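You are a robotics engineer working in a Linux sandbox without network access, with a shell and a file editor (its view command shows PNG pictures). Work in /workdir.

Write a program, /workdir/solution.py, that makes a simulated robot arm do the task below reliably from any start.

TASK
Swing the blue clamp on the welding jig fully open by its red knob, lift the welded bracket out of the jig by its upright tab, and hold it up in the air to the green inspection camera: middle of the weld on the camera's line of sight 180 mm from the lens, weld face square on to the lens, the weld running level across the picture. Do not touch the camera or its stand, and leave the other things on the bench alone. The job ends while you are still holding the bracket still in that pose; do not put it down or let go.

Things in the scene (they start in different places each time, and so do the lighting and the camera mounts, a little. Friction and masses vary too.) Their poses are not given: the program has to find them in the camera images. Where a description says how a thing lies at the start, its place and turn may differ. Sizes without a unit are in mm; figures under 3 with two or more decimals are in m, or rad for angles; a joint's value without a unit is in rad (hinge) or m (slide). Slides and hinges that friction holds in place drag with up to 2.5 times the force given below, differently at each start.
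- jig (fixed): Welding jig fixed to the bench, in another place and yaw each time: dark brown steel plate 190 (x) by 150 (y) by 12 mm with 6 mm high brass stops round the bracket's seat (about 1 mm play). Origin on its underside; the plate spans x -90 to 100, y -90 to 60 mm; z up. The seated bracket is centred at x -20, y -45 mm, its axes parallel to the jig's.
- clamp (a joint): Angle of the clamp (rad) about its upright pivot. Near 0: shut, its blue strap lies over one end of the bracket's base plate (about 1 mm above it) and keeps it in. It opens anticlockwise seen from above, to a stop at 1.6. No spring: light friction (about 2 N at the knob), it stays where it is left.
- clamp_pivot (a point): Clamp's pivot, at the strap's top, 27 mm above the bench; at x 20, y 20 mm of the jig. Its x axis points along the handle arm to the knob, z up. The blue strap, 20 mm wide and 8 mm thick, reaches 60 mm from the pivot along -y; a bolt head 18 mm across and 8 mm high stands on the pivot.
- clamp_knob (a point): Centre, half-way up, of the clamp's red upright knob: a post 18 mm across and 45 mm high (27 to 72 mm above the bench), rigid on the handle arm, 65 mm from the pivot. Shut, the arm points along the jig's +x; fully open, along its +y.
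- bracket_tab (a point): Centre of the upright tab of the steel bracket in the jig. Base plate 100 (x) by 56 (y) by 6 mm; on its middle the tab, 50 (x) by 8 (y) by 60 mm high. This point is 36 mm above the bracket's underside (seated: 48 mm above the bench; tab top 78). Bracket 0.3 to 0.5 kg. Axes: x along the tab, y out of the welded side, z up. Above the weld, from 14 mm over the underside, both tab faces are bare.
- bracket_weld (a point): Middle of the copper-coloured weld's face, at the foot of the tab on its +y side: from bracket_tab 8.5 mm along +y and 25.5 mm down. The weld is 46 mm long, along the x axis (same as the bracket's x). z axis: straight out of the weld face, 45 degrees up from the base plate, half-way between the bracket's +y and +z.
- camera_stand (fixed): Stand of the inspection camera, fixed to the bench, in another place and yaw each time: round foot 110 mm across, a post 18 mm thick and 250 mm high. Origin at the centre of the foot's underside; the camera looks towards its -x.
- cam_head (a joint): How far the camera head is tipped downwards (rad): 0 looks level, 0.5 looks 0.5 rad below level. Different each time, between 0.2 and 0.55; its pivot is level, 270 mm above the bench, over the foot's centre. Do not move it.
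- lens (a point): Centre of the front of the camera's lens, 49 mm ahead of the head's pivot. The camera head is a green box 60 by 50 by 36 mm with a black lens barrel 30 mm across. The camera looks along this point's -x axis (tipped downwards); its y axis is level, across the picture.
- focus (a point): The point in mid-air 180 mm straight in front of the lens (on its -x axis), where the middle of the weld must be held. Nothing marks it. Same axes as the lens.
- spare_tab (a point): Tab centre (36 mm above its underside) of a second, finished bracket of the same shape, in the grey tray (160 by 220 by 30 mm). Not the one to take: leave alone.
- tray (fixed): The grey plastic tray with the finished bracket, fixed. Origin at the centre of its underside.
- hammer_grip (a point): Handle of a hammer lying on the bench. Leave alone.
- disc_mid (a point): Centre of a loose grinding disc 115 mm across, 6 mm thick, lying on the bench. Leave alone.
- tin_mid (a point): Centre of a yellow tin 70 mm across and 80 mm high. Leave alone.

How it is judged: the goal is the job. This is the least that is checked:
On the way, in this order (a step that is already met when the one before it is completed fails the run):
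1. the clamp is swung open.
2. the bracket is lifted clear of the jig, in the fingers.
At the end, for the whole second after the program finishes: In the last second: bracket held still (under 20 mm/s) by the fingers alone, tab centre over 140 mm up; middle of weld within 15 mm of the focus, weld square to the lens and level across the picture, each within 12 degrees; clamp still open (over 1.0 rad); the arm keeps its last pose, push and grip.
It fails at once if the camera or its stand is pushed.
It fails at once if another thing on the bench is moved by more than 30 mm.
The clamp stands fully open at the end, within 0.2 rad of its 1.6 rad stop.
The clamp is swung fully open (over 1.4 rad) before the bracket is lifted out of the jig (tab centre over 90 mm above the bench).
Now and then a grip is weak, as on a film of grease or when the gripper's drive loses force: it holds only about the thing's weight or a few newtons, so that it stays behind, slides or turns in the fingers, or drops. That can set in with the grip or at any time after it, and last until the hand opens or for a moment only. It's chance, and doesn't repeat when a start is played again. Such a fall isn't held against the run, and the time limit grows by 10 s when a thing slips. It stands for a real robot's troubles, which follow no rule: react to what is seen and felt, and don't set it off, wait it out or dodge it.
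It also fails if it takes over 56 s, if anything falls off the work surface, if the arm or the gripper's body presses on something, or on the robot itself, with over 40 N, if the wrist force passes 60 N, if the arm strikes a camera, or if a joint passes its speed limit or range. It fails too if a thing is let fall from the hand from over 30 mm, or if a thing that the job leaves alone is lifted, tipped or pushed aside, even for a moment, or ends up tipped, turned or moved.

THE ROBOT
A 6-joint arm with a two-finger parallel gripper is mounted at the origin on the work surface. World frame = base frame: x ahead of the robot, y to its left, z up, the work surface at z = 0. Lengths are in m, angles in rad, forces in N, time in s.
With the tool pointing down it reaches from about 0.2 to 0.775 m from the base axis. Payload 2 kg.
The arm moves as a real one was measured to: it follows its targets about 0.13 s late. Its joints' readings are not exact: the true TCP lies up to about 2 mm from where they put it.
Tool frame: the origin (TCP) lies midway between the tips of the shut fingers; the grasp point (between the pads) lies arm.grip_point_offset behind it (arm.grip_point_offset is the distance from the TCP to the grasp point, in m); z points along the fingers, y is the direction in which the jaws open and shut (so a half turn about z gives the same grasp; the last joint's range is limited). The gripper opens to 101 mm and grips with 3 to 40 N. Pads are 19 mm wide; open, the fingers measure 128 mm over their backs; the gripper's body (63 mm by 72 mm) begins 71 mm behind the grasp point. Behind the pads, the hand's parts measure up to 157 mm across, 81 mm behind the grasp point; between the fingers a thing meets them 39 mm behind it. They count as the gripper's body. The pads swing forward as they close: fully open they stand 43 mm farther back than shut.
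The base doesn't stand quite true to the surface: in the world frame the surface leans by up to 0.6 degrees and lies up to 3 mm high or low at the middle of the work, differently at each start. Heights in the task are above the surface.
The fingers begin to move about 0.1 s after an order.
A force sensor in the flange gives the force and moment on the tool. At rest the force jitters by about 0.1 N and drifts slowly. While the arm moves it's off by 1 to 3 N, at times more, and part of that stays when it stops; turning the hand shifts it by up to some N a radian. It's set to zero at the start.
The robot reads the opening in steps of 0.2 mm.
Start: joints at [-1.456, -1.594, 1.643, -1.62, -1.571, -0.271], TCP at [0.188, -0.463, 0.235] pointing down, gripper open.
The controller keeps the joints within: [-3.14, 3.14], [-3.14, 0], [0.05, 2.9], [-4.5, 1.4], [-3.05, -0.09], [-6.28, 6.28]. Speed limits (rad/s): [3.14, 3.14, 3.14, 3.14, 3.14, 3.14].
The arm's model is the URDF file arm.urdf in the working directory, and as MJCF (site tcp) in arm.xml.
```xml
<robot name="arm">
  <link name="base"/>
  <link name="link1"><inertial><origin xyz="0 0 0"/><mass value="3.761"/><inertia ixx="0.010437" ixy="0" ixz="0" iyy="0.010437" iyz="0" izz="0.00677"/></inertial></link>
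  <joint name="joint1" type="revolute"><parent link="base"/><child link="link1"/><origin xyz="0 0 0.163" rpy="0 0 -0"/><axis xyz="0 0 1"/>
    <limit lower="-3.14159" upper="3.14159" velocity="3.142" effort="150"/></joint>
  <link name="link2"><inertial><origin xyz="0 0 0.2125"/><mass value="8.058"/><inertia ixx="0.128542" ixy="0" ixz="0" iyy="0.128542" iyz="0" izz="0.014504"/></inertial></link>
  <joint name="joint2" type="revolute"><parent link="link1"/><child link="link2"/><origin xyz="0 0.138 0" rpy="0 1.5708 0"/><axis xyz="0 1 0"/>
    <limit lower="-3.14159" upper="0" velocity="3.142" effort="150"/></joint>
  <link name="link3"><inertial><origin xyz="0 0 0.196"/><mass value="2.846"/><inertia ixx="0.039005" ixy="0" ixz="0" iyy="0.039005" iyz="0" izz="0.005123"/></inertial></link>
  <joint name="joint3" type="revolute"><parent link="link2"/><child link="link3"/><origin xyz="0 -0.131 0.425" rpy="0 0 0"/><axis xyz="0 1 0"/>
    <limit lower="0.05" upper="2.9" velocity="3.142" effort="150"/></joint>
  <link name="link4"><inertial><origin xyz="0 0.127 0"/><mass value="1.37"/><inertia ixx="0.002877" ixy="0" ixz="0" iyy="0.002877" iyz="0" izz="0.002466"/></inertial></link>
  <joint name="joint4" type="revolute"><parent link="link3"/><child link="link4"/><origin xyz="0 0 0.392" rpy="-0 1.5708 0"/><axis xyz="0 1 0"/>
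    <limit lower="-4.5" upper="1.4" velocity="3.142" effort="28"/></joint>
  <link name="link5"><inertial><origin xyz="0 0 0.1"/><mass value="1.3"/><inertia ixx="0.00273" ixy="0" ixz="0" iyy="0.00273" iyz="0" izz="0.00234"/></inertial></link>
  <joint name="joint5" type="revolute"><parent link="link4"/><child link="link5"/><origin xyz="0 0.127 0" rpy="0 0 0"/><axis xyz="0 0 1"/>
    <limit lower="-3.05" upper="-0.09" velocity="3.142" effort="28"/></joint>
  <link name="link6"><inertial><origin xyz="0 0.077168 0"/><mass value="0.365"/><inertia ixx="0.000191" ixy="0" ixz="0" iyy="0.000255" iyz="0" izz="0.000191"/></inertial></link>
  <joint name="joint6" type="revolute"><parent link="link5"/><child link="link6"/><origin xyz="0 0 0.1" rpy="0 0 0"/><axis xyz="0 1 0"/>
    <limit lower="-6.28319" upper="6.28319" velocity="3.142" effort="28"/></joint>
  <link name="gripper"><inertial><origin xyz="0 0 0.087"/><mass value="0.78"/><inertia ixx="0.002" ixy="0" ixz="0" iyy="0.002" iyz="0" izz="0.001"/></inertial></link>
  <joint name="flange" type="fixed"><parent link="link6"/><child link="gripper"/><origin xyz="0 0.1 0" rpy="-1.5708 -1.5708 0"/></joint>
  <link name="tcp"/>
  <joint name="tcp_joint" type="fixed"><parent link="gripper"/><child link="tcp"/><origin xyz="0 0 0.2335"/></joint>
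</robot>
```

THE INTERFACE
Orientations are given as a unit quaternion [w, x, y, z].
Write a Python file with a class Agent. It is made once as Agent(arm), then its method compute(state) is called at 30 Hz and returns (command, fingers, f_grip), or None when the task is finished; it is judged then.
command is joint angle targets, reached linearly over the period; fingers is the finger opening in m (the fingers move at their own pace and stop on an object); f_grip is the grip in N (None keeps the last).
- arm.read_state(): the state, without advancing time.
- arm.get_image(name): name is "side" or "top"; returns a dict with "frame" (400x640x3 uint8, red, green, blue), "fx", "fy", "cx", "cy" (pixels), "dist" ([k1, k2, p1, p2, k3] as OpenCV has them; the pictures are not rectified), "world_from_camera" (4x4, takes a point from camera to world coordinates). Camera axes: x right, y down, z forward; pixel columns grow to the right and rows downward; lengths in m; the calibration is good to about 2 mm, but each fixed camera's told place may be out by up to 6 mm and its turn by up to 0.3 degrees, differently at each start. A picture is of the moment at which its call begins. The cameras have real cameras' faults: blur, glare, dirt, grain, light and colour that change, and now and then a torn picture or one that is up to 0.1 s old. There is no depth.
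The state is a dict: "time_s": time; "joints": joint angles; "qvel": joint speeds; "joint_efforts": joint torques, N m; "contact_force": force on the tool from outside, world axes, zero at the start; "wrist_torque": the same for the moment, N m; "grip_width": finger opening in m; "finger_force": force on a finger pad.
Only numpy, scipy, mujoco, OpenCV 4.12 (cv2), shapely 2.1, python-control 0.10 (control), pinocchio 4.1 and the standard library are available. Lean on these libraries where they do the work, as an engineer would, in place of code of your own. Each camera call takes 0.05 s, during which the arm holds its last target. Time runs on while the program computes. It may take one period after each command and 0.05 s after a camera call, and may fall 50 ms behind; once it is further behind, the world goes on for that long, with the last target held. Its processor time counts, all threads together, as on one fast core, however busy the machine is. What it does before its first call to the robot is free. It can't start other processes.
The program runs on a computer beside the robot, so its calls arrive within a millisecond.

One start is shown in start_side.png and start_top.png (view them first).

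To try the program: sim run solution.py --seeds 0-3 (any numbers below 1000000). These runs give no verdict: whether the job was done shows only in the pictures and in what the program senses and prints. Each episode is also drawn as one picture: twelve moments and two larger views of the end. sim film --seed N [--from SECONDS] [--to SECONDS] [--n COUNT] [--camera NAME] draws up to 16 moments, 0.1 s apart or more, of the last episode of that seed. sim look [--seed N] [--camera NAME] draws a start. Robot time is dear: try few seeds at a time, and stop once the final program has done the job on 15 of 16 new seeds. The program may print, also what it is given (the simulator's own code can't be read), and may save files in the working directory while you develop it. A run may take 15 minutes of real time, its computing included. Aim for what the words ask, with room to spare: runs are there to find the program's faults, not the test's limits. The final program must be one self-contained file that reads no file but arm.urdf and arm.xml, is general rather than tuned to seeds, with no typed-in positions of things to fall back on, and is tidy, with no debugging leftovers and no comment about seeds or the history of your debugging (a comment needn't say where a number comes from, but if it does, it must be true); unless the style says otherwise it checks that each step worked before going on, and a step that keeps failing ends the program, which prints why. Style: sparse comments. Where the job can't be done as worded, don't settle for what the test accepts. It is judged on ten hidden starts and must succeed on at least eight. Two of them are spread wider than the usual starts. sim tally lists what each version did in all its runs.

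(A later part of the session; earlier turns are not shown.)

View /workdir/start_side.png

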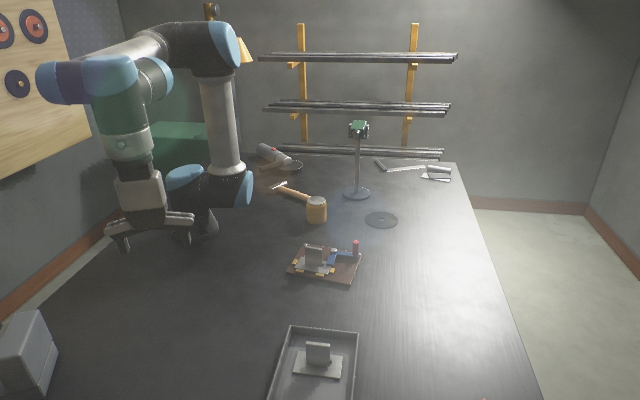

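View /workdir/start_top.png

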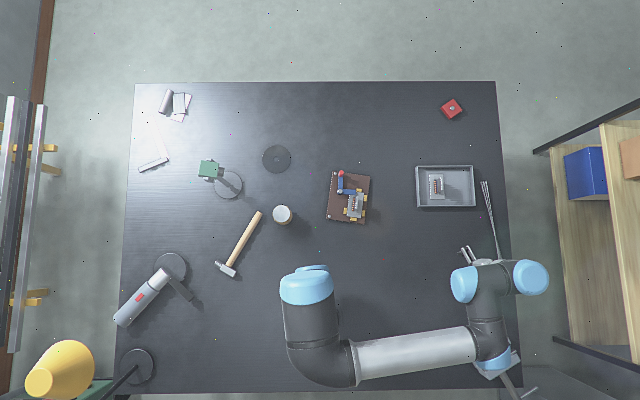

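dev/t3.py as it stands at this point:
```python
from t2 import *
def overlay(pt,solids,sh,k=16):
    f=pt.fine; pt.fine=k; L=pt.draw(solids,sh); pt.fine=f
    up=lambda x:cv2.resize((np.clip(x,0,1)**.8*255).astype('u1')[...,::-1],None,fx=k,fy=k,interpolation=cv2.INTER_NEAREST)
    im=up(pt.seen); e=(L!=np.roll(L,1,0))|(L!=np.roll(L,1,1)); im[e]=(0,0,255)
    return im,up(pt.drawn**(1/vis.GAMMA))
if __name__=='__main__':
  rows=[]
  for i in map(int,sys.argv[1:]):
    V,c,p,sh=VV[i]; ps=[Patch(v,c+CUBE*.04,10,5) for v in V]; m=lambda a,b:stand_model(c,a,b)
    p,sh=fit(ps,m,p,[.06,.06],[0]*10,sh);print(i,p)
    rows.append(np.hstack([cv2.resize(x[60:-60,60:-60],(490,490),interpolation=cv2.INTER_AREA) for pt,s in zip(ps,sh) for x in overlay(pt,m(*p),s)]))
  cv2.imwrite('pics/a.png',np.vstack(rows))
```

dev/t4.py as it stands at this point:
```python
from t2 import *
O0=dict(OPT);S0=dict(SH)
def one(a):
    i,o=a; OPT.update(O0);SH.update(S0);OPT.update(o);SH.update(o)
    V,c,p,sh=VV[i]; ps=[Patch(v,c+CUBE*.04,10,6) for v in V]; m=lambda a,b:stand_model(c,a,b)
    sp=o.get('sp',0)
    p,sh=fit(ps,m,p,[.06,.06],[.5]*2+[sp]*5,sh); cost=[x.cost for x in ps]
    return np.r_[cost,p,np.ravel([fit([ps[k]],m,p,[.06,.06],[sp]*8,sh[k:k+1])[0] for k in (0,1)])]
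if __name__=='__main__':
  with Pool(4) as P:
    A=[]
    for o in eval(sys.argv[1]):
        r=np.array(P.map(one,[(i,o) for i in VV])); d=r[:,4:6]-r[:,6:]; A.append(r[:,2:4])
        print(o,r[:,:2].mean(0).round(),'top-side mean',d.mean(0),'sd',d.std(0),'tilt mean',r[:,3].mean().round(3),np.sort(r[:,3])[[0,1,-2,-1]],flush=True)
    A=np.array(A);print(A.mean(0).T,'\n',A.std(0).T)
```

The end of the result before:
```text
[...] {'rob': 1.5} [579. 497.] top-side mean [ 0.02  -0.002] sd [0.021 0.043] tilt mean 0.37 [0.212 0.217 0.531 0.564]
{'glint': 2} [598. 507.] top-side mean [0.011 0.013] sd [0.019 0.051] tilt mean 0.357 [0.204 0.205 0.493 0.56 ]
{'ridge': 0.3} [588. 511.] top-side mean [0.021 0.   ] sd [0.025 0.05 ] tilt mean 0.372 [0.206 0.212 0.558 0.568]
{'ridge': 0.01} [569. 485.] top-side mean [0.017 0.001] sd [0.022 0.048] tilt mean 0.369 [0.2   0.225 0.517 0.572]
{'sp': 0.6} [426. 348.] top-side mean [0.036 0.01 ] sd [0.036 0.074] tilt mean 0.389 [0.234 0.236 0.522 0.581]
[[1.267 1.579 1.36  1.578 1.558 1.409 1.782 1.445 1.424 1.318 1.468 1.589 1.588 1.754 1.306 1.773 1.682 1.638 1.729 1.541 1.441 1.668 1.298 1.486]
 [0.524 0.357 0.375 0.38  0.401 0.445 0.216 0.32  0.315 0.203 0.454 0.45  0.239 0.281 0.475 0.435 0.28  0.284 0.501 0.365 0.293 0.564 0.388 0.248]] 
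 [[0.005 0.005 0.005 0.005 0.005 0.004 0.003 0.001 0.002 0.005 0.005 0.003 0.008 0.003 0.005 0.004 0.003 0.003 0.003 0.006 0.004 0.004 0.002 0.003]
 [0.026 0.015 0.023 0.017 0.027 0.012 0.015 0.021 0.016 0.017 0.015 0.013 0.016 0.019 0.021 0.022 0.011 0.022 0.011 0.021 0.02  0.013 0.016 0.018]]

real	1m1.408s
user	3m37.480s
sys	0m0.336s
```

```bash
cd /workdir; sed -i "s/A=np.array(A);print.*/A=np.array(A)[...,1];print(A);print((A[:,None]-A[None]).std(2))/; s/\[.5\]\*2+\[sp\]\*5/[.5]*2+[sp]*14/" dev/t4.py; python3 dev/t4.py "[dict(o,gamma=(1.5,1.5),sharp=(.3,.1),glint=g) for g in (1,2) for o in [dict(bev=0,L=29.3,W=24.3,H=17.3),dict(bev=2),dict(bev=2,zt=12),dict(bev=2,zt=14),dict(bev=2,zb=-30),dict(bev=2,ls=48,r2=12)]]"; python3 dev/t3.py 2 4 0 21
```

View /workdir/pics/a.png

```text
{'bev': 0, 'L': 29.3, 'W': 24.3, 'H': 17.3, 'gamma': (1.5, 1.5), 'sharp': (0.3, 0.1), 'glint': 1} [631. 478.] top-side mean [ 0.015 -0.045] sd [0.026 0.036] tilt mean 0.343 [0.188 0.195 0.538 0.558]
{'bev': 2, 'gamma': (1.5, 1.5), 'sharp': (0.3, 0.1), 'glint': 1} [598. 457.] top-side mean [ 0.012 -0.001] sd [0.025 0.047] tilt mean 0.356 [0.172 0.22  0.493 0.558]
{'bev': 2, 'zt': 12, 'gamma': (1.5, 1.5), 'sharp': (0.3, 0.1), 'glint': 1} [606. 461.] top-side mean [0.01  0.001] sd [0.027 0.05 ] tilt mean 0.357 [0.181 0.223 0.496 0.542]
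{'bev': 2, 'zt': 14, 'gamma': (1.5, 1.5), 'sharp': (0.3, 0.1), 'glint': 1} [592. 457.] top-side mean [ 0.011 -0.009] sd [0.027 0.044] tilt mean 0.353 [0.176 0.213 0.496 0.556]
{'bev': 2, 'zb': -30, 'gamma': (1.5, 1.5), 'sharp': (0.3, 0.1), 'glint': 1} [600. 461.] top-side mean [ 0.011 -0.002] sd [0.025 0.049] tilt mean 0.356 [0.167 0.219 0.5   0.558]
{'bev': 2, 'ls': 48, 'r2': 12, 'gamma': (1.5, 1.5), 'sharp': (0.3, 0.1), 'glint': 1} [604. 457.] top-side mean [ 0.013 -0.005] sd [0.027 0.049] tilt mean 0.352 [0.175 0.221 0.485 0.556]
{'bev': 0, 'L': 29.3, 'W': 24.3, 'H': 17.3, 'gamma': (1.5, 1.5), 'sharp': (0.3, 0.1), 'glint': 2} [656. 499.] top-side mean [ 0.003 -0.036] sd [0.021 0.041] tilt mean 0.323 [0.17  0.192 0.461 0.514]
{'bev': 2, 'gamma': (1.5, 1.5), 'sharp': (0.3, 0.1), 'glint': 2} [621. 466.] top-side mean [0.007 0.007] sd [0.02  0.043] tilt mean 0.347 [0.168 0.212 0.464 0.538]
{'bev': 2, 'zt': 12, 'gamma': (1.5, 1.5), 'sharp': (0.3, 0.1), 'glint': 2} [633. 473.] top-side mean [0.005 0.012] sd [0.02  0.042] tilt mean 0.347 [0.171 0.207 0.463 0.539]
{'bev': 2, 'zt': 14, 'gamma': (1.5, 1.5), 'sharp': (0.3, 0.1), 'glint': 2} [617. 464.] top-side mean [0.005 0.003] sd [0.02  0.053] tilt mean 0.343 [0.159 0.199 0.457 0.548]
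{'bev': 2, 'zb': -30, 'gamma': (1.5, 1.5), 'sharp': (0.3, 0.1), 'glint': 2} [626. 469.] top-side mean [0.004 0.006] sd [0.019 0.047] tilt mean 0.347 [0.171 0.213 0.462 0.549]
{'bev': 2, 'ls': 48, 'r2': 12, 'gamma': (1.5, 1.5), 'sharp': (0.3, 0.1), 'glint': 2} [627. 466.] top-side mean [0.004 0.006] sd [0.02  0.042] tilt mean 0.346 [0.174 0.217 0.459 0.549]
[[0.508 0.334 0.327 0.331 0.357 0.41  0.195 0.284 0.306 0.188 0.429 0.423 0.222 0.254 0.43  0.421 0.269 0.254 0.538 0.341 0.278 0.558 0.35  0.228]
 [0.468 0.353 0.376 0.365 0.393 0.447 0.22  0.317 0.321 0.172 0.414 0.446 0.23  0.264 0.439 0.407 0.273 0.297 0.493 0.358 0.303 0.558 0.378 0.246]
 [0.467 0.35  0.35  0.385 0.397 0.444 0.223 0.311 0.321 0.181 0.416 0.447 0.23  0.262 0.459 0.408 0.279 0.292 0.496 0.357 0.31  0.542 0.391 0.25 ]
 [0.47  0.354 0.35  0.383 0.391 0.421 0.213 0.312 0.314 0.176 0.419 0.445 0.231 0.273 0.423 0.42  0.267 0.289 0.496 0.361 0.307 0.556 0.364 0.236]
 [0.467 0.352 0.378 0.366 0.393 0.447 0.219 0.317 0.32  0.167 0.418 0.444 0.23  0.261 0.441 0.405 0.273 0.296 0.5   0.355 0.303 0.558 0.375 0.247]
 [0.467 0.35  0.352 0.36  0.394 0.446 0.221 0.316 0.312 0.175 0.406 0.448 0.221 0.267 0.426 0.41  0.264 0.285 0.485 0.371 0.306 0.556 0.375 0.245]
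 [0.456 0.322 0.322 0.316 0.356 0.403 0.192 0.278 0.264 0.17  0.359 0.417 0.214 0.246 0.423 0.376 0.257 0.239 0.461 0.336 0.265 0.514 0.342 0.221]
 [0.455 0.352 0.348 0.355 0.393 0.423 0.212 0.296 0.307 0.168 0.419 0.44  0.226 0.259 0.432 0.411 0.264 0.296 0.464 0.364 0.303 0.538 0.358 0.24 ]
 [0.443 0.349 0.349 0.359 0.397 0.449 0.207 0.292 0.306 0.171 0.416 0.441 0.227 0.259 0.417 0.41  0.258 0.294 0.463 0.366 0.294 0.539 0.375 0.248]
 [0.451 0.356 0.351 0.343 0.394 0.421 0.199 0.295 0.291 0.159 0.407 0.439 0.228 0.264 0.421 0.416 0.25  0.293 0.457 0.362 0.307 0.548 0.357 0.233]
 [0.455 0.351 0.349 0.358 0.394 0.422 0.213 0.295 0.307 0.171 0.411 0.436 0.226 0.261 0.433 0.409 0.264 0.291 0.462 0.362 0.299 0.549 0.357 0.245]
 [0.455 0.348 0.349 0.35  0.389 0.434 0.217 0.299 0.304 0.174 0.42  0.438 0.225 0.253 0.427 0.394 0.254 0.287 0.459 0.369 0.303 0.549 0.354 0.245]]
[[0.    0.024 0.024 0.021 0.024 0.024 0.022 0.026 0.028 0.027 0.025 0.026]
 [0.024 0.    0.009 0.01  0.002 0.007 0.015 0.01  0.011 0.012 0.01  0.01 ]
 [0.024 0.009 0.    0.012 0.01  0.01  0.015 0.011 0.013 0.016 0.011 0.013]
 [0.021 0.01  0.012 0.    0.011 0.009 0.016 0.01  0.013 0.012 0.01  0.012]
 [0.024 0.002 0.01  0.011 0.    0.009 0.016 0.011 0.012 0.013 0.011 0.011]
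 [0.024 0.007 0.01  0.009 0.009 0.    0.014 0.009 0.009 0.011 0.009 0.009]
 [0.022 0.015 0.015 0.016 0.016 0.014 0.    0.016 0.018 0.018 0.015 0.016]
 [0.026 0.01  0.011 0.01  0.011 0.009 0.016 0.    0.008 0.007 0.004 0.006]
 [0.028 0.011 0.013 0.013 0.012 0.009 0.018 0.008 0.    0.01  0.008 0.009]
 [0.027 0.012 0.016 0.012 0.013 0.011 0.018 0.007 0.01  0.    0.007 0.009]
 [0.025 0.01  0.011 0.01  0.011 0.009 0.015 0.004 0.008 0.007 0.    0.006]
 [0.026 0.01  0.013 0.012 0.011 0.009 0.016 0.006 0.009 0.009 0.006 0.   ]]
2 [1.363 0.366]
4 [1.561 0.401]
0 [1.261 0.555]
21 [1.67  0.575]
```

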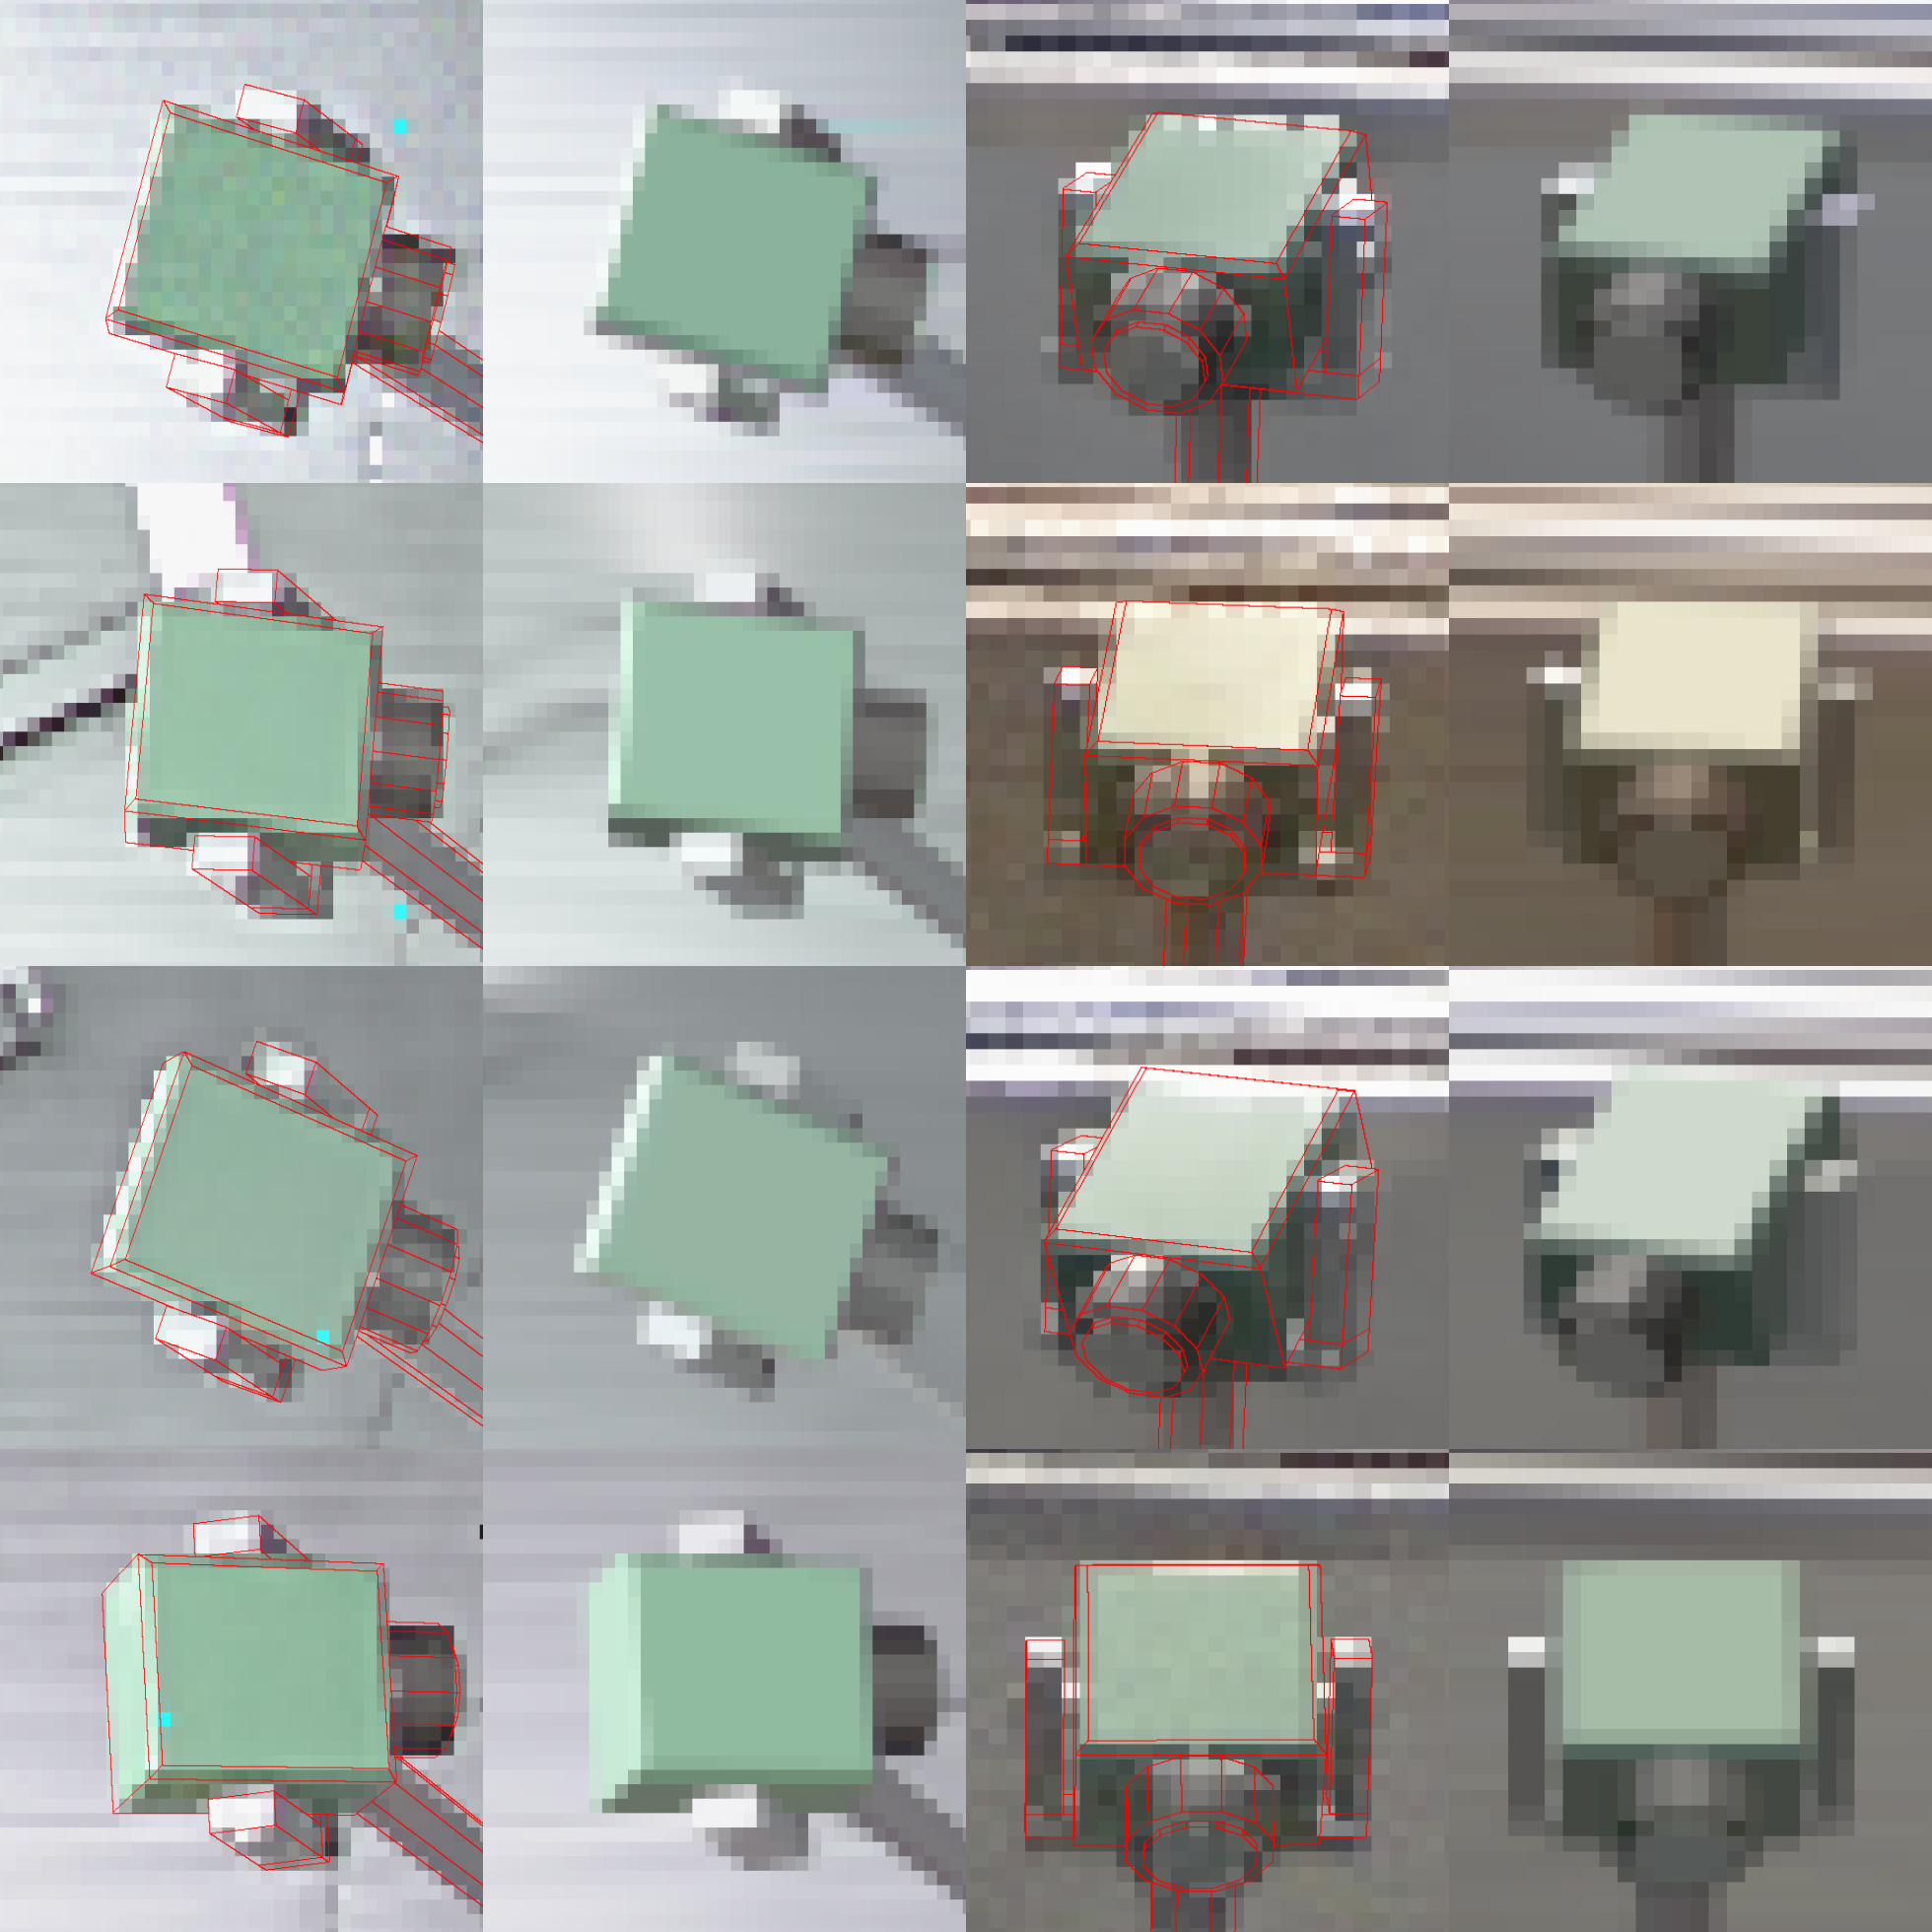

